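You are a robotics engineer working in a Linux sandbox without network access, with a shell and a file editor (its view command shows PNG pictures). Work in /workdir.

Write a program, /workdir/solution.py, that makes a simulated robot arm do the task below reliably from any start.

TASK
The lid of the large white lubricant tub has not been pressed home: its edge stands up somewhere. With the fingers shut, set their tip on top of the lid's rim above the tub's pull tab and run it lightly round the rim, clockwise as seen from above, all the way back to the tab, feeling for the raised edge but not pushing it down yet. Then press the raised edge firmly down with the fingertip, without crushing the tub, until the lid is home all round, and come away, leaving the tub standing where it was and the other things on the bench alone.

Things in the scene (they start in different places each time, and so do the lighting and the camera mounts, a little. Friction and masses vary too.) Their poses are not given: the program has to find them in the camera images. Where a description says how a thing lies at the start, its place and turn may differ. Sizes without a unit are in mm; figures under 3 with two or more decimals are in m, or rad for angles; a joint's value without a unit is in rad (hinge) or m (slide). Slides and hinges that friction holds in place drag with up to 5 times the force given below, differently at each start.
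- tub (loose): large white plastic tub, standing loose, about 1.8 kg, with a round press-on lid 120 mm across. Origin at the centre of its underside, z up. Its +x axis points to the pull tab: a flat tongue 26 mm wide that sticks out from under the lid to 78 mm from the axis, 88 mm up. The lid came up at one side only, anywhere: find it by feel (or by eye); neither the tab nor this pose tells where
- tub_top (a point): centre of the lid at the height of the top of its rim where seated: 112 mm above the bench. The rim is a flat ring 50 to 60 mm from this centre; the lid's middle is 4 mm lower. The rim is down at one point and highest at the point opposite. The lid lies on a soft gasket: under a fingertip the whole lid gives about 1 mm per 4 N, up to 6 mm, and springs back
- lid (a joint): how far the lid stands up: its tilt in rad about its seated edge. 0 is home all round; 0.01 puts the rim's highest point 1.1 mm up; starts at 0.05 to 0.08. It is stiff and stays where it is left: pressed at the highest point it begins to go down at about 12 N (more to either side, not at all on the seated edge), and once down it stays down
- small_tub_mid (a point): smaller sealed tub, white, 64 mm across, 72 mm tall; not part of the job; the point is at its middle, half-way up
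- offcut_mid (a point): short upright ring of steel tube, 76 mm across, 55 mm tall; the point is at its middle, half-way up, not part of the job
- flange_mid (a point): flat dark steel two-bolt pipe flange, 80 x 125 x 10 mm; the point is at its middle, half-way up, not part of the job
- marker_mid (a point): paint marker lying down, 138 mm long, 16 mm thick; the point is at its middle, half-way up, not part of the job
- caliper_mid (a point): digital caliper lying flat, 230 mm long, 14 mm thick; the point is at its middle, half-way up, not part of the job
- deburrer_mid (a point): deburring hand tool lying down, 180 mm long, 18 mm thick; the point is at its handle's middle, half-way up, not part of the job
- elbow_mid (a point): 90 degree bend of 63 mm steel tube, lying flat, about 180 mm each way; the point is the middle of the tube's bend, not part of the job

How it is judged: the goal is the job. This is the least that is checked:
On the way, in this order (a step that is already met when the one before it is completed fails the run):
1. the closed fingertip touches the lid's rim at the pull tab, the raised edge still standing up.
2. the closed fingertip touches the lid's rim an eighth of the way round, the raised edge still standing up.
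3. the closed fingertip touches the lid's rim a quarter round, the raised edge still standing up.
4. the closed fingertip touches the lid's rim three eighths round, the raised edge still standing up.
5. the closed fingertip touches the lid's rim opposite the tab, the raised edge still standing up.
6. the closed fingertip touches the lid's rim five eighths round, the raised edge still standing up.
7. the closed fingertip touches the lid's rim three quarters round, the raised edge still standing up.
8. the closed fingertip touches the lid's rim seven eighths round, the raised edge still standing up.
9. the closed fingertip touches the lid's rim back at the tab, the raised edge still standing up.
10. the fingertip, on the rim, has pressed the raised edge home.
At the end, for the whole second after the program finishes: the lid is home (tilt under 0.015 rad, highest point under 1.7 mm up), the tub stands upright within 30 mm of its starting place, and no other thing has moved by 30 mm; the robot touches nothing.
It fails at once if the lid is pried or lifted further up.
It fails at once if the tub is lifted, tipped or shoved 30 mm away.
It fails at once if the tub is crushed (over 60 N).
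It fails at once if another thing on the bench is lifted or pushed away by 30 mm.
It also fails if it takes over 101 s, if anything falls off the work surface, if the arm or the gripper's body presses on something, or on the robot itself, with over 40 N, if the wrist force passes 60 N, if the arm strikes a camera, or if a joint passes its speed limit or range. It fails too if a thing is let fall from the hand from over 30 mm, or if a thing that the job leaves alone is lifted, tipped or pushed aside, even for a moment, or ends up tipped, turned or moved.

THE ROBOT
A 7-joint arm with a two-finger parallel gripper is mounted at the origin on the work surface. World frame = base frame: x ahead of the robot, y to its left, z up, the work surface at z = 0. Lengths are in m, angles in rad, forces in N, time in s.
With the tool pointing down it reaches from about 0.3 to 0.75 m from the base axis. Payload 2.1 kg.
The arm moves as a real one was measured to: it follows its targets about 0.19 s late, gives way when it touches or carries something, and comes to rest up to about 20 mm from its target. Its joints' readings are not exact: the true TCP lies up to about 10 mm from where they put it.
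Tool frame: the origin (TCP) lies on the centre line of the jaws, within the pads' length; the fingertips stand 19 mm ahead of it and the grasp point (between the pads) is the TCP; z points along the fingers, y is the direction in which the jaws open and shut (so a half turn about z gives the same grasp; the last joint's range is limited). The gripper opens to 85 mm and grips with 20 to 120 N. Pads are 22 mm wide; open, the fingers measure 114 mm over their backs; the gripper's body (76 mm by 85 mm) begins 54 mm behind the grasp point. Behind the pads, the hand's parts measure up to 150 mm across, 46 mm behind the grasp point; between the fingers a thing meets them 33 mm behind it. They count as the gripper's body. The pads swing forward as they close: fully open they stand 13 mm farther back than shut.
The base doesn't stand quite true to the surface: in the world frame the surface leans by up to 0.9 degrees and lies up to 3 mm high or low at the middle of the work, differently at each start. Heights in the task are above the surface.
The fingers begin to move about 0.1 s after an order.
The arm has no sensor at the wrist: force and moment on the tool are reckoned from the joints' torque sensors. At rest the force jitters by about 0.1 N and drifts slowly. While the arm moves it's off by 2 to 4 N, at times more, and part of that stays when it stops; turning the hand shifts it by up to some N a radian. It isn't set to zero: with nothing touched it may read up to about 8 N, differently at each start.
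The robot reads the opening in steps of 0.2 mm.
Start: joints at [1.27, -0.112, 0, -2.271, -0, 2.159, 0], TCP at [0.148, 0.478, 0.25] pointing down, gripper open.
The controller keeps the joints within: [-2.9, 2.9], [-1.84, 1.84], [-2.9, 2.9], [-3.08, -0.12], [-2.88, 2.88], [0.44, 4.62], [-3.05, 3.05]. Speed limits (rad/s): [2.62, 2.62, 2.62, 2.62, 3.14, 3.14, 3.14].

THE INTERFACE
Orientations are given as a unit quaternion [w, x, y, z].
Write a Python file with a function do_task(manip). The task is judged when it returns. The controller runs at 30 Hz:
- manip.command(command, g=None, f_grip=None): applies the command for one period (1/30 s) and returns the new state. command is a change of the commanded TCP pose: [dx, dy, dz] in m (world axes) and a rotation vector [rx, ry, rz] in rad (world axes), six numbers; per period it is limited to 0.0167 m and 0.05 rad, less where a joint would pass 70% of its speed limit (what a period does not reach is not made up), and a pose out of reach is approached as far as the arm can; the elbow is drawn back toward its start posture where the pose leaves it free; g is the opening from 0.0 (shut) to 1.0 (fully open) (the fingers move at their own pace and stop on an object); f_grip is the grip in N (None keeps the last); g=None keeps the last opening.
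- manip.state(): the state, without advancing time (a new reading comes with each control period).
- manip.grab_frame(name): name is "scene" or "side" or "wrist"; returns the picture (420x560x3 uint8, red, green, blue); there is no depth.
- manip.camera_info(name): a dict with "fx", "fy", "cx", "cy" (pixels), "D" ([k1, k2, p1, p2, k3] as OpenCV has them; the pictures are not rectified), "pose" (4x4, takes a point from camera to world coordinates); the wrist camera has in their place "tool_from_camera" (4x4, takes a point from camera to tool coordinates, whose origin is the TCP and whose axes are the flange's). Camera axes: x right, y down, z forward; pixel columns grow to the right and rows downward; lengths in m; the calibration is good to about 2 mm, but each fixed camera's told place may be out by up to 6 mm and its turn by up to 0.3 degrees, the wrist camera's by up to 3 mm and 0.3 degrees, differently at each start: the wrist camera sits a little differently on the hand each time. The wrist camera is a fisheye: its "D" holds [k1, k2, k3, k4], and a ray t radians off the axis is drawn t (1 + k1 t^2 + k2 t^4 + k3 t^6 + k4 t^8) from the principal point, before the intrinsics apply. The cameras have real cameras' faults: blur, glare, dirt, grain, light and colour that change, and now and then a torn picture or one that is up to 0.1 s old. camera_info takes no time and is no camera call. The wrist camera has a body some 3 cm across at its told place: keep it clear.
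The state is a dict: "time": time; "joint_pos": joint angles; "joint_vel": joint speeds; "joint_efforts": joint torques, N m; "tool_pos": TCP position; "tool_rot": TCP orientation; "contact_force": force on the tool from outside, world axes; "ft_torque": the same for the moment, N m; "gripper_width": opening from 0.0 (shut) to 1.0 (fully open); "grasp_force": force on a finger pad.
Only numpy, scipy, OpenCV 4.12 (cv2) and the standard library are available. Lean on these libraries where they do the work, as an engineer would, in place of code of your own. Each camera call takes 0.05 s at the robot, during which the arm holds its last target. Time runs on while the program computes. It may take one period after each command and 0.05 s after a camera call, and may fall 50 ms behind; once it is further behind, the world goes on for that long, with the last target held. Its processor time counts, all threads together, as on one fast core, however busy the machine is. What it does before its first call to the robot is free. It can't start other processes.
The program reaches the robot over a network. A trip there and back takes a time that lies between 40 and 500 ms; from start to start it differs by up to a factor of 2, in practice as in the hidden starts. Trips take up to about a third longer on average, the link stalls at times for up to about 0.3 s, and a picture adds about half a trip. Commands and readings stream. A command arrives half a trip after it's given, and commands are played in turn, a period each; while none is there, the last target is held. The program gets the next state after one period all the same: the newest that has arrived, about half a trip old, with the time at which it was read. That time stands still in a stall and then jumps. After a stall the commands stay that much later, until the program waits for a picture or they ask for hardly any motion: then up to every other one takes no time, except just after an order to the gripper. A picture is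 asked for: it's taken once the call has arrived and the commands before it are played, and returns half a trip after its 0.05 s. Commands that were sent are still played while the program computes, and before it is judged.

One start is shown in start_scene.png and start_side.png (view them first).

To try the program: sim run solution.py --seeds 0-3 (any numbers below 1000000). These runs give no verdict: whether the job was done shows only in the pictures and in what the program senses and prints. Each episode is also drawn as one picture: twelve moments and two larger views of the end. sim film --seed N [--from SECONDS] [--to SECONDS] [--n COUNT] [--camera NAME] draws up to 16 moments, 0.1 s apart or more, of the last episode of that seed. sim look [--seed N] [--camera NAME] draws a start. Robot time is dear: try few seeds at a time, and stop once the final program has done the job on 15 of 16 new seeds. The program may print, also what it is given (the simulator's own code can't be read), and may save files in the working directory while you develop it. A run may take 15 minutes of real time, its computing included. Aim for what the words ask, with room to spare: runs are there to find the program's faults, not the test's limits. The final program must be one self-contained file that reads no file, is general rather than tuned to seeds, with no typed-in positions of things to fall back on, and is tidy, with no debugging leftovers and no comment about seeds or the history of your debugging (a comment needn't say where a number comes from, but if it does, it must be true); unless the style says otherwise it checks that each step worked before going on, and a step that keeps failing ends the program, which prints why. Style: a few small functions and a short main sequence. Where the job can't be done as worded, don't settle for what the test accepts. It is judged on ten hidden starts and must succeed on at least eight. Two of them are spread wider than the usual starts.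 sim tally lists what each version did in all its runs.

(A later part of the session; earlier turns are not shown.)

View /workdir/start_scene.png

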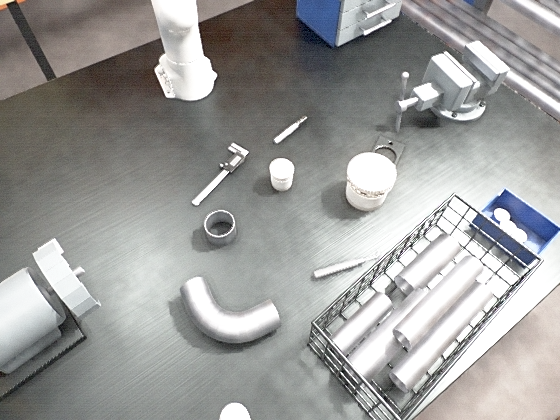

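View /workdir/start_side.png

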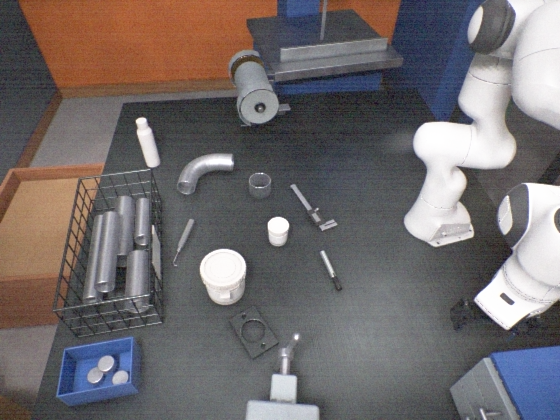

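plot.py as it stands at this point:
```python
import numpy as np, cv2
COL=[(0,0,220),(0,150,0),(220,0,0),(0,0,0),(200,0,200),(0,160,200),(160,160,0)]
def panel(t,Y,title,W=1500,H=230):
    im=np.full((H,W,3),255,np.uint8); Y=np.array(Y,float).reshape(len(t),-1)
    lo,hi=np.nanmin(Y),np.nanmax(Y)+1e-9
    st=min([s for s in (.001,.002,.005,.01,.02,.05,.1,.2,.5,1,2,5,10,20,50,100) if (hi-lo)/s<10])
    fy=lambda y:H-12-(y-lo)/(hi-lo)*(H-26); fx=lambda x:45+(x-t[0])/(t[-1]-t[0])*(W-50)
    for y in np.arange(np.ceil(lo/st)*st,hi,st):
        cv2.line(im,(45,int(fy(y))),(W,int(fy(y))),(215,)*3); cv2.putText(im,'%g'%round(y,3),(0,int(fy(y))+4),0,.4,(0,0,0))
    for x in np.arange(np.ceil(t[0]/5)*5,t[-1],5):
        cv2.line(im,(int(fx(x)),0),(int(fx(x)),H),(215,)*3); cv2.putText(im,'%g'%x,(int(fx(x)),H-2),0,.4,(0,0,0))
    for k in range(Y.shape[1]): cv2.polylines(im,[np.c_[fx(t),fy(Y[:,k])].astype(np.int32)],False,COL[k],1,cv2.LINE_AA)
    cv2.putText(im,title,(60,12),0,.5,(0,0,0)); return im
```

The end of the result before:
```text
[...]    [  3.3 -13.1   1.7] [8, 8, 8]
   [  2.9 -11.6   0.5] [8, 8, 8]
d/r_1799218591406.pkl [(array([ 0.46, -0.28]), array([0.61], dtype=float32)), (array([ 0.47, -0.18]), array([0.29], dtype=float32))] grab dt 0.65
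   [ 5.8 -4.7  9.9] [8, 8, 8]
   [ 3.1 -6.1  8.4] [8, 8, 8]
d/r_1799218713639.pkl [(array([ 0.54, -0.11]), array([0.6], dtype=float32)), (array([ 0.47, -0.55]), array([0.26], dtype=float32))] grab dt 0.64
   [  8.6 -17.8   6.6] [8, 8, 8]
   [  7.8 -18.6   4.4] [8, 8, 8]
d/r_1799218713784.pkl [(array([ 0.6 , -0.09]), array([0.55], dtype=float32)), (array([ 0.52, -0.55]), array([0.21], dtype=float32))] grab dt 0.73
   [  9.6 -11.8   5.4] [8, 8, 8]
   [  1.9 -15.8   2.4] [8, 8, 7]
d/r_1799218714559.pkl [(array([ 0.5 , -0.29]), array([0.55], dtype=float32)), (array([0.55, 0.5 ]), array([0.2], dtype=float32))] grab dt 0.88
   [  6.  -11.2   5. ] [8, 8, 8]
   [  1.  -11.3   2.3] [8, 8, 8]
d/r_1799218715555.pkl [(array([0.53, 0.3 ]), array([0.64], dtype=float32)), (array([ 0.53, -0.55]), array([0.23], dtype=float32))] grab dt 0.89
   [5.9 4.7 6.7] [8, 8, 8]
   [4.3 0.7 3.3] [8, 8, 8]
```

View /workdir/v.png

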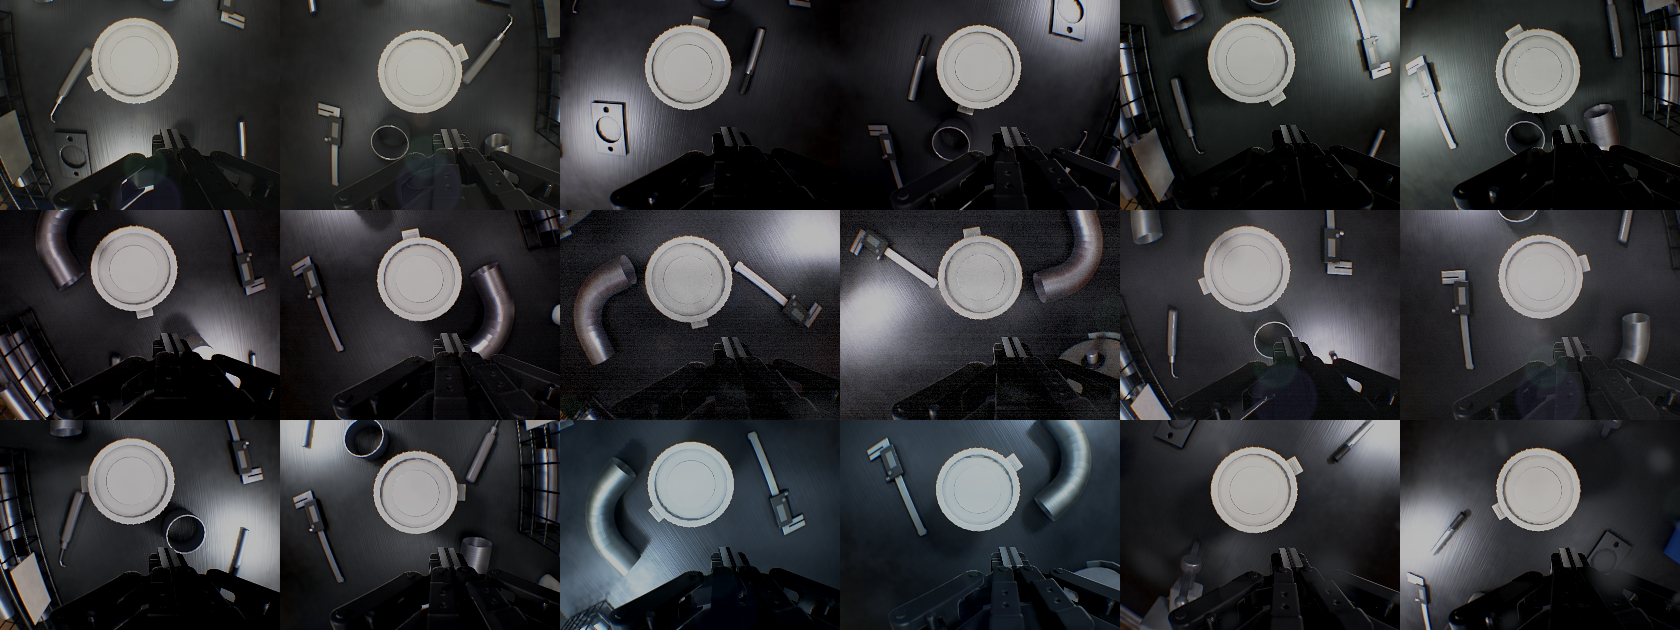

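```bash
cd /workdir; cat solution.py; sim run solution.py --seeds 100-103
```

```text
"""Feel round the rim of the tub's lid with shut fingers, then press the raised edge home."""
import cv2
import numpy as np
from scipy.ndimage import map_coordinates
from scipy.optimize import least_squares
from scipy.spatial.transform import Rotation

DT = 1 / 30
UP = np.array([0.0, 0.0, 1.0])
FLAT = np.array([1.0, 1.0, 0.0])
TIP_AHEAD = 0.019       # fingertip ahead of the TCP
LID_HEIGHT = 0.112
LID_RADIUS = 0.060
RIM_RADIUS = 0.055      # middle of the rim
TAB_REACH = 0.078
TAB_HALF_WIDTH = 0.013
TAB_BELOW_LID = 0.027   # below the centre of the tilted lid
GASKET_STIFFNESS = 4000.0
GASKET_TRAVEL = 0.006

VIEW_HEIGHT = 0.26      # wrist camera above the lid
SEEN_MARGIN = 0.018     # how far the rim may be above or below the lid's centre as seen
FELT_MARGIN = 0.009     # the same for a rim height that has been felt
LIGHT_FORCE = 4.2       # well under the 12 N at which the lid starts to go down
FIRM_FORCE = 28.0
MAX_FORCE = 48.0        # the tub is crushed at 60 N
LAP_TIME = 32.0
ANGLE_LAG = 0.13        # how far round the rim the tip gets before a command takes effect
REACH_PLAY = 0.004      # extra lag from joint friction when the arm stretches or folds
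SEATED_WITHIN = 0.0015  # allows for the lean of the bench across the lid
LAST_PRESS_START = 76.0  # a later press would not end within the time allowed


class StepFailed(Exception):
    pass


def radial(angle):
    """Horizontal unit vector(s) at the given angle(s)."""
    return np.stack([np.cos(angle), np.sin(angle), np.zeros_like(angle)], axis=-1)


def bearing(vector):
    return np.arctan2(vector[..., 1], vector[..., 0])


def wrap(angle):
    return (angle + np.pi) % (2 * np.pi) - np.pi


def pointing_down(yaw):
    return Rotation.from_euler("xz", [np.pi, yaw])


class Arm:
    """Streams fingertip targets, hand pointing down and fingers shut."""

    def __init__(self, manip):
        self.manip = manip
        self.state = manip.state()
        self.target = self.tip
        self.yaw = bearing(self.rotation.apply([1, 0, 0]))
        self.force_zero = np.zeros(3)
        self.force = np.array(self.state["contact_force"])
        self.force_change = np.zeros(3)

    @property
    def rotation(self):
        return Rotation.from_quat(self.state["tool_rot"], scalar_first=True)

    @property
    def tip(self):
        return self.state["tool_pos"] + self.rotation.apply(TIP_AHEAD * UP)

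    @property
    def load(self):
        """Smoothed upward force on the fingertip."""
        return self.force[2] - self.force_zero[2]

    def step(self, shift=(0.0, 0.0, 0.0), turn=0.0):
        self.state = self.manip.command(np.r_[shift, 0.0, 0.0, turn], g=0.0)
        self.target = self.target + shift
        self.yaw += turn
        self.force_change = 0.3 * (self.state["contact_force"] - self.force)
        self.force += self.force_change

    def hold(self, seconds):
        for _ in range(round(seconds / DT)):
            self.step()

    def glide(self, goal, yaw=None, speed=0.2):
        """Straight move with a smooth start and stop."""
        shift = goal - self.target
        turn = 0.0 if yaw is None else yaw - self.yaw
        seconds = max(np.linalg.norm(shift) / speed, abs(turn) / 0.9, 0.5)
        progress = (1 - np.cos(np.linspace(0, np.pi, round(seconds / DT) + 1))) / 2
        for part in np.diff(progress):
            self.step(part * shift, part * turn)

    def wrist_view(self):
        """The wrist camera, placed in the world, and its picture, taken at rest."""
        self.hold(0.5)
        picture = self.manip.grab_frame("wrist")
        self.step()
        tool = np.eye(4)
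        tool[:3, :3], tool[:3, 3] = self.rotation.as_matrix(), self.state["tool_pos"]
        camera = self.manip.camera_info("wrist")
        return dict(camera, pose=tool @ camera["tool_from_camera"]), picture


# ---------------------------------------------------------------- seeing

def sample(view, points):
    """Whiteness of a (camera, picture) view at world points; NaN outside the picture."""
    camera, picture = view
    pose, distortion = camera["pose"], np.asarray(camera["D"], float)
    local = (points.reshape(1, -1, 3) - pose[:3, 3]) @ pose[:3, :3]
    matrix = np.array([[camera["fx"], 0, camera["cx"]], [0, camera["fy"], camera["cy"]], [0, 0, 1]])
    lens = cv2.fisheye if len(distortion) == 4 else cv2
    pixels = lens.projectPoints(local, np.zeros(3), np.zeros(3), matrix, distortion)[0].reshape(-1, 2)
    white = cv2.GaussianBlur(picture.min(axis=2).astype(np.float32), (0, 0), 0.8)
    white /= np.percentile(white, 99)
    return map_coordinates(white, pixels.T[::-1], order=1, cval=np.nan).reshape(points.shape[:-1])


def tub_candidates(views, count=2):
    """Places where both fixed cameras see a lid-sized white disc at lid height, best first."""
    cell = 0.005
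    x, y = np.meshgrid(np.arange(0.15, 0.9, cell), np.arange(-0.55, 0.55, cell))
    grid = np.dstack([x, y, np.full_like(x, LID_HEIGHT)])
    white = np.nan_to_num(np.minimum(*[sample(view, grid) for view in views]))
    distance = np.hypot(*np.mgrid[-18:19, -18:19]) * cell
    disc, ring = distance < 0.055, (distance > 0.068) & (distance < 0.088)
    score = cv2.filter2D(white, -1, disc / disc.sum() - ring / ring.sum())
    score[np.abs(np.hypot(x, y) - 0.54) > 0.26] = -1    # out of the arm's reach
    for _ in range(count):
        best = grid[np.unravel_index(score.argmax(), score.shape)]
        yield best
        score[np.linalg.norm(grid - best, axis=2) < 1.5 * LID_RADIUS] = -1


def fit_lid(view, guess):
    """Centre of the circle that fits the lid's outline in a wrist view, or None."""
    eye = view[0]["pose"][:3, 3]
    spokes = radial(np.linspace(0, 2 * np.pi, 120, endpoint=False))
    nominal, leeway = np.r_[guess[:2], LID_HEIGHT], np.array([0.08, 0.08, 0.03])
    centre = nominal
    for reach in (0.03, 0.02, 0.01, 0.004):
        radii = np.linspace(LID_RADIUS - reach, LID_RADIUS + reach, 80)
        slope = np.gradient(sample(view, centre + spokes[:, None] * radii[:, None]), axis=1)
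        rays = centre + spokes * radii[np.nan_to_num(slope).argmin(axis=1), None] - eye

        def misfit(c):
            return np.linalg.norm(eye + rays * (c[2] - eye[2]) / rays[:, 2:] - c, axis=1) - LID_RADIUS

        fit = least_squares(misfit, centre, loss="cauchy", f_scale=reach / 6,
                            bounds=(nominal - leeway, nominal + leeway))
        centre = fit.x
    return centre if np.mean(np.abs(fit.fun) < 0.001) > 0.55 else None


def tab_contrast(view, centre, angles):
    """For each angle, how well the three edges of a tab there stand out against what lies behind."""
    out, across = radial(angles)[:, None], radial(angles + np.pi / 2)[:, None]
    base = centre - TAB_BELOW_LID * UP
    along = np.linspace(-1, 1, 9)[:, None]
    flank = base + out * (TAB_REACH - 0.005 + 0.002 * along)
    edges = [(flank + TAB_HALF_WIDTH * across, across), (flank - TAB_HALF_WIDTH * across, -across),
             (base + TAB_REACH * out + 0.01 * along * across, out)]
    contrast = [np.nan_to_num(sample(view, edge - 0.0025 * normal) - sample(view, edge + 0.0025 * normal)).mean(axis=1)
                for edge, normal in edges]
    return np.mean(contrast, axis=0) + np.min(contrast, axis=0)


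def view_lid(arm, centre, yaw):
    """Look straight down on the lid; returns the view and the fitted centre (or None)."""
    mount = arm.manip.camera_info("wrist")["tool_from_camera"][:3, 3]
    eye = centre + VIEW_HEIGHT * UP - 0.018 * radial(yaw)
    arm.glide(eye + pointing_down(yaw).apply(TIP_AHEAD * UP - mount), yaw)
    for _ in range(2):
        view = arm.wrist_view()
        found = fit_lid(view, centre)
        if found is not None:
            break
    return view, found


def find_lid(arm):
    """The lid's centre and the tab's bearing, from two wrist views half a turn apart.

    Averaging the two cancels the sideways error in the wrist camera's mounting.
    Also returns the centre as the second view alone has it, to compare with at the end.
    """
    fixed = [(arm.manip.camera_info(name), arm.manip.grab_frame(name)) for name in ("scene", "side")]
    angles = np.radians(np.arange(360.0))
    for guess in tub_candidates(fixed):
        first_view, first = view_lid(arm, guess, bearing(guess) + np.pi / 2)
        if first is None:
            continue
        second_view, second = view_lid(arm, first, arm.yaw - np.pi)
        if second is None or np.linalg.norm(first - second) > 0.02:
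            continue
        score = tab_contrast(first_view, first, angles) + tab_contrast(second_view, second, angles)
        tab = angles[score.argmax()]
        rival = score[np.abs(wrap(angles - tab)) > 0.5].max()
        if score.max() > max(1.5 * rival, 0.1):
            centre = (first + second) / 2
            print(f"Lid at {centre.round(3)}, tab at {np.degrees(tab):.0f} deg "
                  f"(contrast {score.max():.2f}, next best {rival:.2f})")
            return centre, tab, second
    raise StepFailed("the lid and its tab could not be made out")


# ---------------------------------------------------------------- feeling

def steer(arm, spot):
    """Sideways shift for one period that draws the fingertip over a spot."""
    error = (spot - arm.tip) * FLAT
    return DT * error * (np.linalg.norm(error) > 0.001)


def give_way(arm):
    """Sideways shift for one period that relieves any sideways push on the tub."""
    return 0.0008 * DT * (arm.force - arm.force_zero) * FLAT


def bear(arm, force, max_speed=0.004):
    """Vertical shift for one period that draws the load toward a force (PI control)."""
    speed = np.clip(0.001 * (arm.load - force), -max_speed, 0.015)
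    return (speed * DT + 0.0003 * arm.force_change[2]) * UP


def rim_height(arm):
    """Height of the rim under the fingertip, were the gasket not squeezed."""
    return arm.tip[2] + min(arm.load / GASKET_STIFFNESS, GASKET_TRAVEL)


def lift(arm, height):
    arm.glide(np.r_[arm.target[:2], height], speed=0.05)


def set_down(arm, spot, margin):
    """Bring the fingertip over a spot of the rim and lower it until it rests there lightly."""
    above = spot + margin * UP
    arm.glide(above + 0.012 * UP, speed=0.12)
    forces = []
    for _ in range(round(2.0 / DT)):
        arm.step(steer(arm, spot) - 0.006 * DT * UP * (arm.tip[2] > above[2]))
        forces.append(arm.state["contact_force"])
    arm.force_zero = np.mean(forces, axis=0)
    touching = 0
    while touching < 10:
        if arm.target[2] < spot[2] - margin - 0.02:
            raise StepFailed("the fingertip did not meet the rim")
        arm.step(steer(arm, spot) + bear(arm, LIGHT_FORCE))
        touching = touching + 1 if arm.load > 0.7 * LIGHT_FORCE else 0
    if abs(rim_height(arm) - spot[2]) > margin:
        raise StepFailed("the fingertip came to rest, but not at the rim's height")


def run_round_rim(arm, centre, tab):
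    """Slide once round clockwise from the tab; returns rows of (bearing, rim height, load, stray).

    The target leads along the tangent at the fingertip by as much as the tip is behind schedule,
    and the schedule waits whenever the touch grows faint.
    """
    reach = radial(bearing(centre))
    due, angle, rate = tab, tab, 0.0
    trim = (arm.target - centre) * FLAT - RIM_RADIUS * radial(tab)
    play = 0.0
    track = []
    while angle > tab - 2 * np.pi - 0.03:
        angle += wrap(bearing(arm.tip - centre) - angle)
        stray = np.linalg.norm((arm.tip - centre) * FLAT) - RIM_RADIUS
        track.append((angle, rim_height(arm), arm.load, stray))
        if abs(stray) > 0.012 or arm.tip[2] < centre[2] - SEEN_MARGIN:
            raise StepFailed("the fingertip left the rim")
        if len(track) * DT > 1.4 * LAP_TIME or angle - due > 0.8:
            raise StepFailed("the fingertip did not get round the rim")
        out, ahead = radial(angle), radial(angle - np.pi / 2 - ANGLE_LAG)
        rate += 0.15 * (2 * np.pi / LAP_TIME * np.clip(arm.load - 0.5, 0, 1) - rate)
        due -= rate * DT
        trim -= 0.5 * DT * stray * out
        play += 0.1 * (REACH_PLAY * np.tanh(4 * ahead @ reach) - play)
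        goal = centre + RIM_RADIUS * (out + (angle - due) * ahead) - 0.5 * stray * out + trim + play * reach
        arm.step((goal - arm.target) * FLAT + bear(arm, LIGHT_FORCE))
    return np.array(track)


def find_raised_edge(track):
    """Bearing of the rim's highest point, and the heights of its highest and lowest points."""
    angle, height, load, stray = track.T
    basis = radial(angle) + UP
    fit = least_squares(lambda c: basis @ c - height, [0, 0, height.mean()], loss="soft_l1", f_scale=0.0005)
    raised, swing, scatter = bearing(fit.x), np.hypot(*fit.x[:2]), fit.fun.std()
    print(f"Ran round with {load.min():.1f} to {load.max():.1f} N, at most {1e3 * np.abs(stray).max():.1f} mm "
          f"off the rim's middle; edge up {2e3 * swing:.1f} mm at {np.degrees(raised):.0f} deg "
          f"(scatter {1e3 * scatter:.1f} mm)")
    if swing < max(0.001, 2 * scatter):
        raise StepFailed("no raised edge could be felt")
    return raised, fit.x[2] + swing, fit.x[2] - swing


def press(arm, least_force):
    """Press until the load is well above that at which the lid gave, then ease off to a light touch."""
    start, floor = rim_height(arm), arm.target[2] - 0.11
    enough, peak = MAX_FORCE, 0.0
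    while arm.load < enough and arm.target[2] > floor:
        if arm.tip[2] < start - 0.025:
            raise StepFailed("the fingertip slipped off the rim")
        if rim_height(arm) < start - 0.0035:
            enough = min(enough, max(least_force, arm.load + 10))
        arm.step(give_way(arm) + bear(arm, enough + 5, max_speed=0.009))
    for _ in range(round(8.0 / DT)):
        peak = max(peak, arm.load)
        arm.step(give_way(arm) + bear(arm, 0.0))
        if arm.load < 1.5 * LIGHT_FORCE:
            break
    print(f"Pressed with {peak:.0f} N; the edge went down {1e3 * (start - rim_height(arm)):.1f} mm")


def press_home(arm, seated_height):
    """Press the edge under the fingertip until it is as low as the seated side."""
    for least_force in (FIRM_FORCE, MAX_FORCE):
        if arm.state["time"] > LAST_PRESS_START:
            break
        press(arm, least_force)
        proud = rim_height(arm) - seated_height
        print(f"The edge now stands {1e3 * proud:+.1f} mm against the seated side")
        if proud < SEATED_WITHIN:
            return
    raise StepFailed("the lid would not go home")


def check_tub(arm, seen_before):
    _, seen = view_lid(arm, seen_before, arm.yaw)
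    if seen is None:
        raise StepFailed("the lid could not be made out afterwards")
    moved = np.linalg.norm((seen - seen_before) * FLAT)
    if moved > 0.015:
        raise StepFailed(f"the tub has moved {1e3 * moved:.0f} mm")
    print(f"Done; the lid is seen {1e3 * moved:.1f} mm from where it was")


def do_task(manip):
    arm = Arm(manip)
    try:
        centre, tab, last_seen = find_lid(arm)
        set_down(arm, centre + RIM_RADIUS * radial(tab), SEEN_MARGIN)
        raised, high, low = find_raised_edge(run_round_rim(arm, centre, tab))
        lift(arm, high + 0.025)
        set_down(arm, np.r_[centre[:2], high] + RIM_RADIUS * radial(raised), FELT_MARGIN)
        press_home(arm, low)
        lift(arm, high + 0.03)
        check_tub(arm, last_seen)
    except StepFailed as reason:
        print("Stopped:", reason)
        lift(arm, arm.tip[2] + 0.06)
        arm.hold(0.5)
seed 100: ran (76.29 s, 0.12 s of it while the program computed)
  peaks (forces smoothed over 0.04 s; joint_speed as a share of its limit): {'wrist_N': 29.73, 'joint_speed': 0.42}
  printed:
    Lid at [ 0.56  -0.206  0.116], tab at 230 deg (contrast 2.49, next best 0.20)
    Ran round with 1.0 to 6.7 N, at most 3.0 mm off the rim's middle; edge up 7.8 mm at -106 deg (scatter 0.3 mm)
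    Pressed with 29 N; the edge went down 9.7 mm
    The edge now stands -2.0 mm against the seated side
    Done; the lid is seen 3.4 mm from where it was
seed 101: ran (83.23 s, 0.12 s of it while the program computed)
  peaks (forces smoothed over 0.04 s; joint_speed as a share of its limit): {'wrist_N': 29.97, 'joint_speed': 0.42}
  printed:
    Lid at [ 0.624 -0.334  0.12 ], tab at 79 deg (contrast 2.91, next best 0.06)
    Ran round with 1.3 to 7.2 N, at most 4.1 mm off the rim's middle; edge up 9.1 mm at -81 deg (scatter 0.4 mm)
    Pressed with 30 N; the edge went down 10.5 mm
    The edge now stands -1.2 mm against the seated side
    Done; the lid is seen 1.8 mm from where it was
seed 102: ran (76.44 s, 0.12 s of it while the program computed)
  peaks (forces smoothed over 0.04 s; joint_speed as a share of its limit): {'wrist_N': 28.3, 'joint_speed': 0.41}
  printed:
    Lid at [0.668 0.17  0.115], tab at 40 deg (contrast 1.87, next best 0.07)
    Ran round with 2.2 to 5.9 N, at most 3.9 mm off the rim's middle; edge up 10.1 mm at 52 deg (scatter 0.2 mm)
    Pressed with 28 N; the edge went down 10.2 mm
    The edge now stands -0.1 mm against the seated side
    Done; the lid is seen 0.5 mm from where it was
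seed 103: ran (74.8 s, 0.12 s of it while the program computed)
  peaks (forces smoothed over 0.04 s; joint_speed as a share of its limit): {'wrist_N': 32.49, 'joint_speed': 0.4}
  printed:
    Lid at [ 0.43  -0.127  0.112], tab at 13 deg (contrast 1.29, next best 0.04)
    Ran round with 1.4 to 7.0 N, at most 3.8 mm off the rim's middle; edge up 5.2 mm at 173 deg (scatter 0.1 mm)
    Pressed with 32 N; the edge went down 8.7 mm
    The edge now stands -3.2 mm against the seated side
    Done; the lid is seen 0.2 mm from where it was
seed 100 drawn, picture: /workdir/pics/film_16_100.png
seed 101 drawn, picture: /workdir/pics/film_16_101.png
seed 102 drawn, picture: /workdir/pics/film_16_102.png
seed 103 drawn, picture: /workdir/pics/film_16_103.png
4 run
```

View /workdir/pics/film_16_101.png

```bash
cd /workdir; sim run solution.py --seeds 104-109 | grep -v drawn
```

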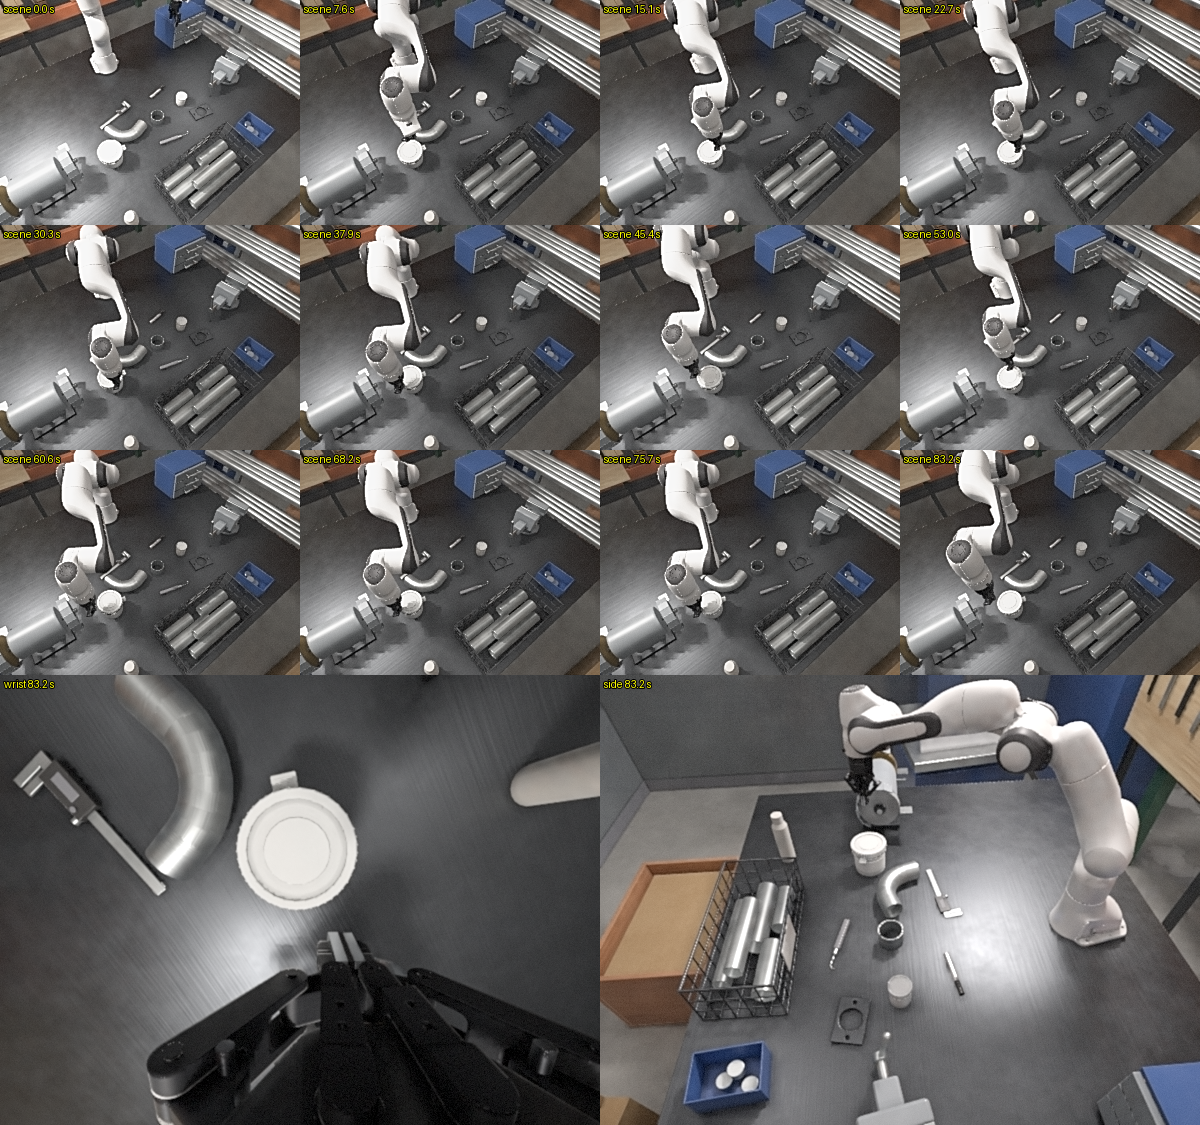

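```text
seed 104: ran (75.28 s, 0.12 s of it while the program computed)
  peaks (forces smoothed over 0.04 s; joint_speed as a share of its limit): {'wrist_N': 29.98, 'joint_speed': 0.4}
  printed:
    Lid at [0.455 0.046 0.118], tab at 49 deg (contrast 1.88, next best 0.68)
    Ran round with 1.5 to 6.3 N, at most 3.1 mm off the rim's middle; edge up 6.0 mm at -50 deg (scatter 0.3 mm)
    Pressed with 30 N; the edge went down 9.0 mm
    The edge now stands -2.9 mm against the seated side
    Done; the lid is seen 0.7 mm from where it was
seed 105: ran (75.38 s, 0.12 s of it while the program computed)
  peaks (forces smoothed over 0.04 s; joint_speed as a share of its limit): {'wrist_N': 28.71, 'joint_speed': 0.41}
  printed:
    Lid at [0.627 0.184 0.12 ], tab at 333 deg (contrast 1.75, next best 0.17)
    Ran round with 1.8 to 6.9 N, at most 3.2 mm off the rim's middle; edge up 6.3 mm at -114 deg (scatter 0.2 mm)
    Pressed with 29 N; the edge went down 8.9 mm
    The edge now stands -2.1 mm against the seated side
    Done; the lid is seen 1.6 mm from where it was
seed 106: ran (81.57 s, 0.13 s of it while the program computed)
  peaks (forces smoothed over 0.04 s; joint_speed as a share of its limit): {'wrist_N': 28.29, 'joint_speed': 0.42}
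  printed:
    Lid at [ 0.641 -0.323  0.117], tab at 153 deg (contrast 2.57, next best 0.00)
    Ran round with 2.6 to 6.7 N, at most 4.0 mm off the rim's middle; edge up 8.4 mm at 22 deg (scatter 0.2 mm)
    Pressed with 29 N; the edge went down 7.8 mm
    The edge now stands +0.6 mm against the seated side
    Done; the lid is seen 0.4 mm from where it was
seed 107: ran (77.65 s, 0.12 s of it while the program computed)
  peaks (forces smoothed over 0.04 s; joint_speed as a share of its limit): {'wrist_N': 28.91, 'joint_speed': 0.41}
  printed:
    Lid at [ 0.53  -0.075  0.117], tab at 231 deg (contrast 2.29, next best 0.28)
    Ran round with 2.4 to 6.9 N, at most 4.5 mm off the rim's middle; edge up 7.2 mm at 83 deg (scatter 0.2 mm)
    Pressed with 29 N; the edge went down 9.7 mm
    The edge now stands -2.1 mm against the seated side
    Done; the lid is seen 0.8 mm from where it was
seed 108: ran (78.88 s, 0.12 s of it while the program computed)
  peaks (forces smoothed over 0.04 s; joint_speed as a share of its limit): {'wrist_N': 28.29, 'joint_speed': 0.42}
  printed:
    Lid at [ 0.608 -0.164  0.118], tab at 238 deg (contrast 2.37, next best 0.00)
    Ran round with 2.0 to 6.6 N, at most 5.0 mm off the rim's middle; edge up 9.0 mm at 83 deg (scatter 0.2 mm)
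    Pressed with 29 N; the edge went down 10.7 mm
    The edge now stands -0.7 mm against the seated side
    Done; the lid is seen 1.2 mm from where it was
seed 109: ran (75.77 s, 0.12 s of it while the program computed)
  peaks (forces smoothed over 0.04 s; joint_speed as a share of its limit): {'wrist_N': 31.78, 'joint_speed': 0.39}
  printed:
    Lid at [ 0.418 -0.146  0.12 ], tab at 42 deg (contrast 1.78, next best 0.22)
    Ran round with 2.3 to 6.8 N, at most 4.5 mm off the rim's middle; edge up 6.0 mm at 136 deg (scatter 0.1 mm)
    Pressed with 33 N; the edge went down 9.8 mm
    The edge now stands -3.4 mm against the seated side
    Done; the lid is seen 0.5 mm from where it was
6 run
```

```bash
cd /workdir; sim run solution.py --seeds 110-115 | grep -v drawn; sim tally; ls pics | tail -20
```

```text
seed 110: ran (78.06 s, 0.12 s of it while the program computed)
  peaks (forces smoothed over 0.04 s; joint_speed as a share of its limit): {'wrist_N': 29.95, 'joint_speed': 0.42}
  printed:
    Lid at [ 0.618 -0.173  0.12 ], tab at 175 deg (contrast 2.73, next best 0.09)
    Ran round with 2.2 to 7.1 N, at most 3.7 mm off the rim's middle; edge up 5.2 mm at -126 deg (scatter 0.3 mm)
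    Pressed with 30 N; the edge went down 9.3 mm
    The edge now stands -3.8 mm against the seated side
    Done; the lid is seen 0.6 mm from where it was
seed 111: ran (75.0 s, 0.12 s of it while the program computed)
  peaks (forces smoothed over 0.04 s; joint_speed as a share of its limit): {'wrist_N': 29.99, 'joint_speed': 0.41}
  printed:
    Lid at [ 0.458 -0.176  0.12 ], tab at 162 deg (contrast 2.52, next best 0.08)
    Ran round with 2.3 to 6.1 N, at most 4.0 mm off the rim's middle; edge up 7.5 mm at 120 deg (scatter 0.1 mm)
    Pressed with 30 N; the edge went down 10.5 mm
    The edge now stands -2.3 mm against the seated side
    Done; the lid is seen 0.7 mm from where it was
seed 112: ran (77.92 s, 0.11 s of it while the program computed)
  peaks (forces smoothed over 0.04 s; joint_speed as a share of its limit): {'wrist_N': 30.67, 'joint_speed': 0.4}
  printed:
    Lid at [0.467 0.005 0.114], tab at 194 deg (contrast 1.33, next best 0.02)
    Ran round with 2.4 to 6.2 N, at most 3.3 mm off the rim's middle; edge up 8.1 mm at 65 deg (scatter 0.2 mm)
    Pressed with 30 N; the edge went down 10.4 mm
    The edge now stands -1.9 mm against the seated side
    Done; the lid is seen 0.2 mm from where it was
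seed 113: ran (76.46 s, 0.12 s of it while the program computed)
  peaks (forces smoothed over 0.04 s; joint_speed as a share of its limit): {'wrist_N': 30.5, 'joint_speed': 0.44}
  printed:
    Lid at [0.509 0.289 0.121], tab at 21 deg (contrast 1.63, next best 0.06)
    Ran round with 1.5 to 7.0 N, at most 2.9 mm off the rim's middle; edge up 5.3 mm at -110 deg (scatter 0.2 mm)
    Pressed with 31 N; the edge went down 8.3 mm
    The edge now stands -2.8 mm against the seated side
    Done; the lid is seen 1.0 mm from where it was
seed 114: ran (74.72 s, 0.11 s of it while the program computed)
  peaks (forces smoothed over 0.04 s; joint_speed as a share of its limit): {'wrist_N': 32.35, 'joint_speed': 0.41}
  printed:
    Lid at [0.439 0.203 0.111], tab at 235 deg (contrast 1.12, next best 0.28)
    Ran round with 1.9 to 6.6 N, at most 5.3 mm off the rim's middle; edge up 7.2 mm at 167 deg (scatter 0.2 mm)
    Pressed with 31 N; the edge went down 10.7 mm
    The edge now stands -3.4 mm against the seated side
    Done; the lid is seen 0.8 mm from where it was
seed 115: ran (79.0 s, 0.12 s of it while the program computed)
  peaks (forces smoothed over 0.04 s; joint_speed as a share of its limit): {'wrist_N': 28.89, 'joint_speed': 0.41}
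  printed:
    Lid at [0.62  0.292 0.111], tab at 139 deg (contrast 2.13, next best 0.22)
    Ran round with 1.7 to 5.7 N, at most 2.9 mm off the rim's middle; edge up 6.9 mm at 4 deg (scatter 0.2 mm)
    Pressed with 29 N; the edge went down 8.8 mm
    The edge now stands -2.2 mm against the seated side
    Done; the lid is seen 0.2 mm from where it was
6 run
version 1, p0.py: 1 runs, on seeds 0; peak wrist force 0 N, highest fall 0 mm, largest shift of a thing to be left alone 0 mm
version 2, p1.py: 2 runs, on seeds 0-1; peak wrist force 2 N, highest fall 0 mm, largest shift of a thing to be left alone 0 mm
version 3, dev.py: 2 runs, on seeds 2-3; peak wrist force 37 N, highest fall 0 mm, largest shift of a thing to be left alone 2 mm
version 4, dev.py: 3 runs, on seeds 4-6; peak wrist force 31 N, highest fall 0 mm, largest shift of a thing to be left alone 3 mm
version 5, dev.py: 4 runs, on seeds 7-10; peak wrist force 32 N, highest fall 0 mm, largest shift of a thing to be left alone 1 mm
version 6, solution.py as it stands: 16 runs, on seeds 100-115; peak wrist force 32 N, highest fall 0 mm, largest shift of a thing to be left alone 3 mm
film_22_109.png
film_28_110.png
film_28_111.png
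film_28_112.png
film_28_113.png
film_28_114.png
film_28_115.png
film_3_0.png
film_3_1.png
film_5_2.png
film_5_3.png
film_8_4.png
film_8_5.png
film_8_6.png
look_1.png
look_2.png
look_3.png
look_4.png
part_0_4.png
part_1_4.png
```

```bash
cd /workdir; cat > t9.py <<'E'
import sys,pickle
from solution import *
A=np.radians(np.arange(0,360,.25))
for f in sys.argv[1:]:
    o=pickle.load(open(f,'rb')); fr=o['fr']; g=next(tub_candidates([(a[1],a[2]) for a in fr[:2]])); r=[]
    for n,ci,im,k in fr[3:]:
        s=o['log'][k]; T=np.eye(4); T[:3,:3]=Rotation.from_quat(s['tool_rot'],scalar_first=True).as_matrix(); T[:3,3]=s['tool_pos']
        v=(dict(ci,pose=T@ci['tool_from_camera']),im); c=fit_lid(v,g); sc=tab_contrast(v,c,A); w=np.clip(sc-.6*sc.max(),0,None)
        r.append(np.r_[c*1e3,np.degrees(bearing(w@radial(A)))])
    L=[l for l in o['log'] if l['tag']=='run_round_rim']; F=np.array([l['contact_force']-l['zero'] for l in L])
    print(f,(r[-1]-r[0]).round(1),'lateral lap',np.percentile(np.hypot(F[:,0],F[:,1]),[50,99]).round(1))
E
python3 t9.py d/r_*; sim film --seed 100 --from 0 --to 76 --n 4 --camera scene
```

View /workdir/pics/film_16_100.png

```text
d/r_1799218589044.pkl [ 1.8 -2.7 -6.6 -7.5] lateral lap [3.9 5.7]
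d/r_1799218590203.pkl [-0.1  0.1 -6.4  0.1] lateral lap [3.7 6.1]
d/r_1799218591406.pkl [-0.5 -0.7 -8.7 -2.3] lateral lap [3.6 6.2]
d/r_1799218713639.pkl [ 0.1 -0.8 -4.  -1.2] lateral lap [3.5 6.1]
d/r_1799218713784.pkl [-0.5 -0.6 -4.   0.2] lateral lap [3.5 6.6]
d/r_1799218714559.pkl [ 0.3 -0.2 -3.6 -2.3] lateral lap [3.7 6.1]
d/r_1799218715555.pkl [ 0.  -0.8 -3.4  0.1] lateral lap [3.8 6.5]
picture: /workdir/pics/part_2_100.png
```

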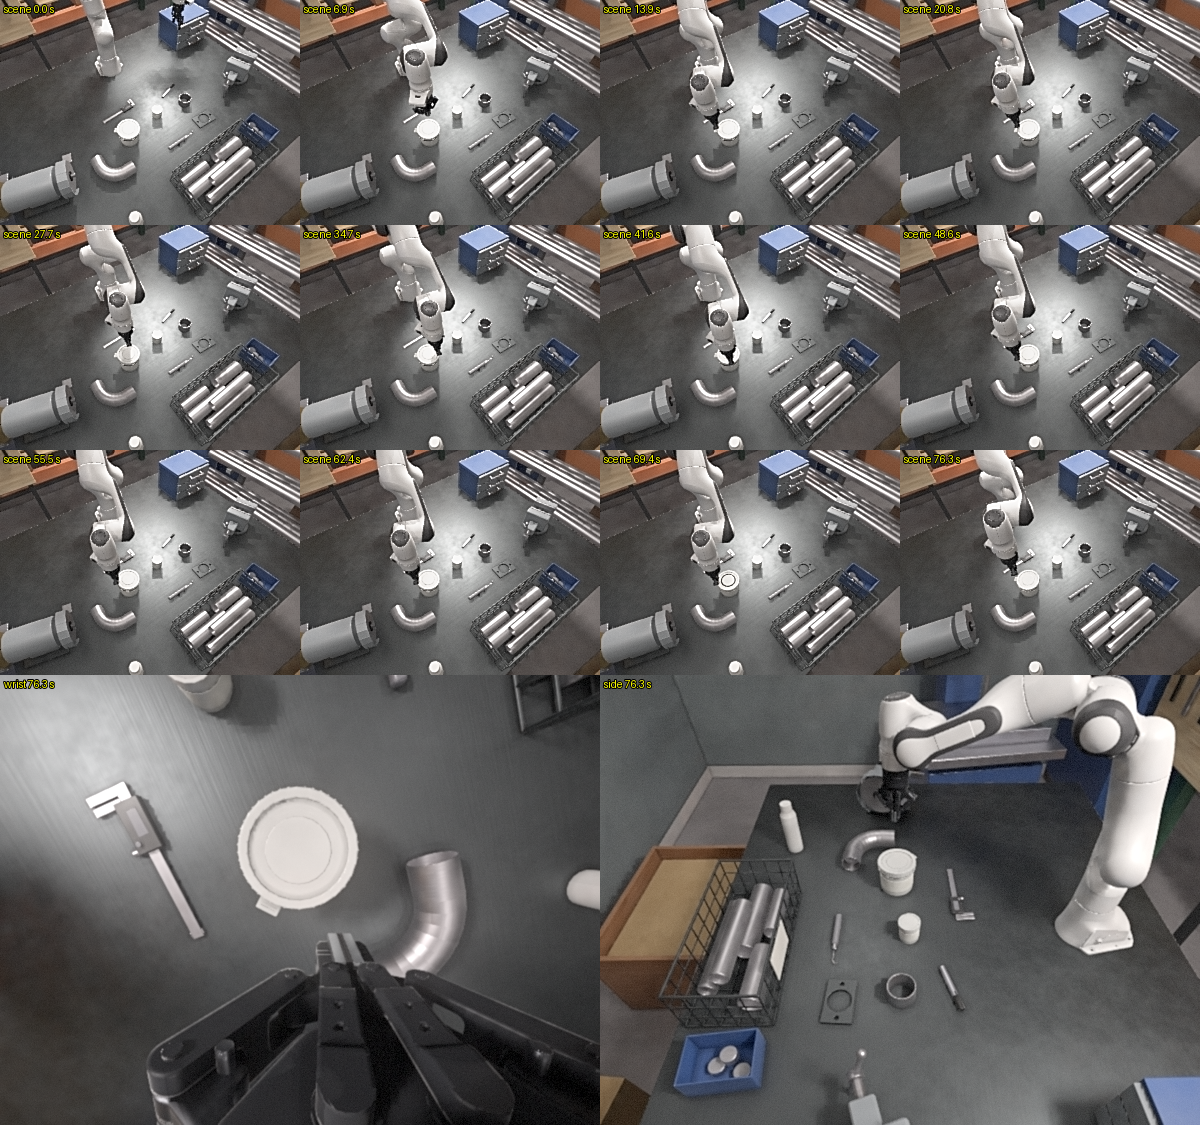

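```bash
cd /workdir; cat > t10.py <<'E'
import sys,pickle
from plot import *
from solution import *
G=np.arange(0,360,2.); R=[]
for f in sys.argv[1:]:
    o=pickle.load(open(f,'rb')); L=[l for l in o['log'] if l['tag']=='run_round_rim'][75:]
    A=lambda k:np.array([l[k] for l in L]); c=L[0]['centre']
    tip=A('tool_pos')+Rotation.from_quat(A('tool_rot'),scalar_first=True).apply(UP*.019); F=A('contact_force')-A('zero')
    a=bearing(tip-c); ph=np.degrees(bearing(c)-a+np.pi/2)%360
    h=tip[:,2]+F[:,2]/4000; B=radial(a)+UP; pl=B@np.linalg.lstsq(B,h,rcond=None)[0]
    ft=-(F*radial(a-np.pi/2)).sum(1)
    ys=[F[:,2],ft,(A('cmd')[:,2]-pl)*1e3,(pl-tip[:,2])*4000]
    w=np.exp(-.5*(((ph[None]-G[:,None]+180)%360-180)/2.5)**2)+1e-12; R.append([w@y/w.sum(1) for y in ys]); print(c.round(2))
R=np.array(R)
cv2.imwrite('v.png',np.vstack([panel(G/6,R[:7,k].T,n+' vs phase/6 (15 = far side, 45 = near side)',H=280) for k,n in enumerate(['Fz','drag','cmd z - plane','F from height'])]))
E
python3 t10.py d/r_*
```

View /workdir/v.png

```text
[ 0.64 -0.09  0.12]
[ 0.61 -0.22  0.11]
[ 0.46 -0.29  0.12]
[ 0.54 -0.13  0.12]
[ 0.61 -0.11  0.12]
[ 0.5  -0.3   0.12]
[0.54 0.3  0.12]
```

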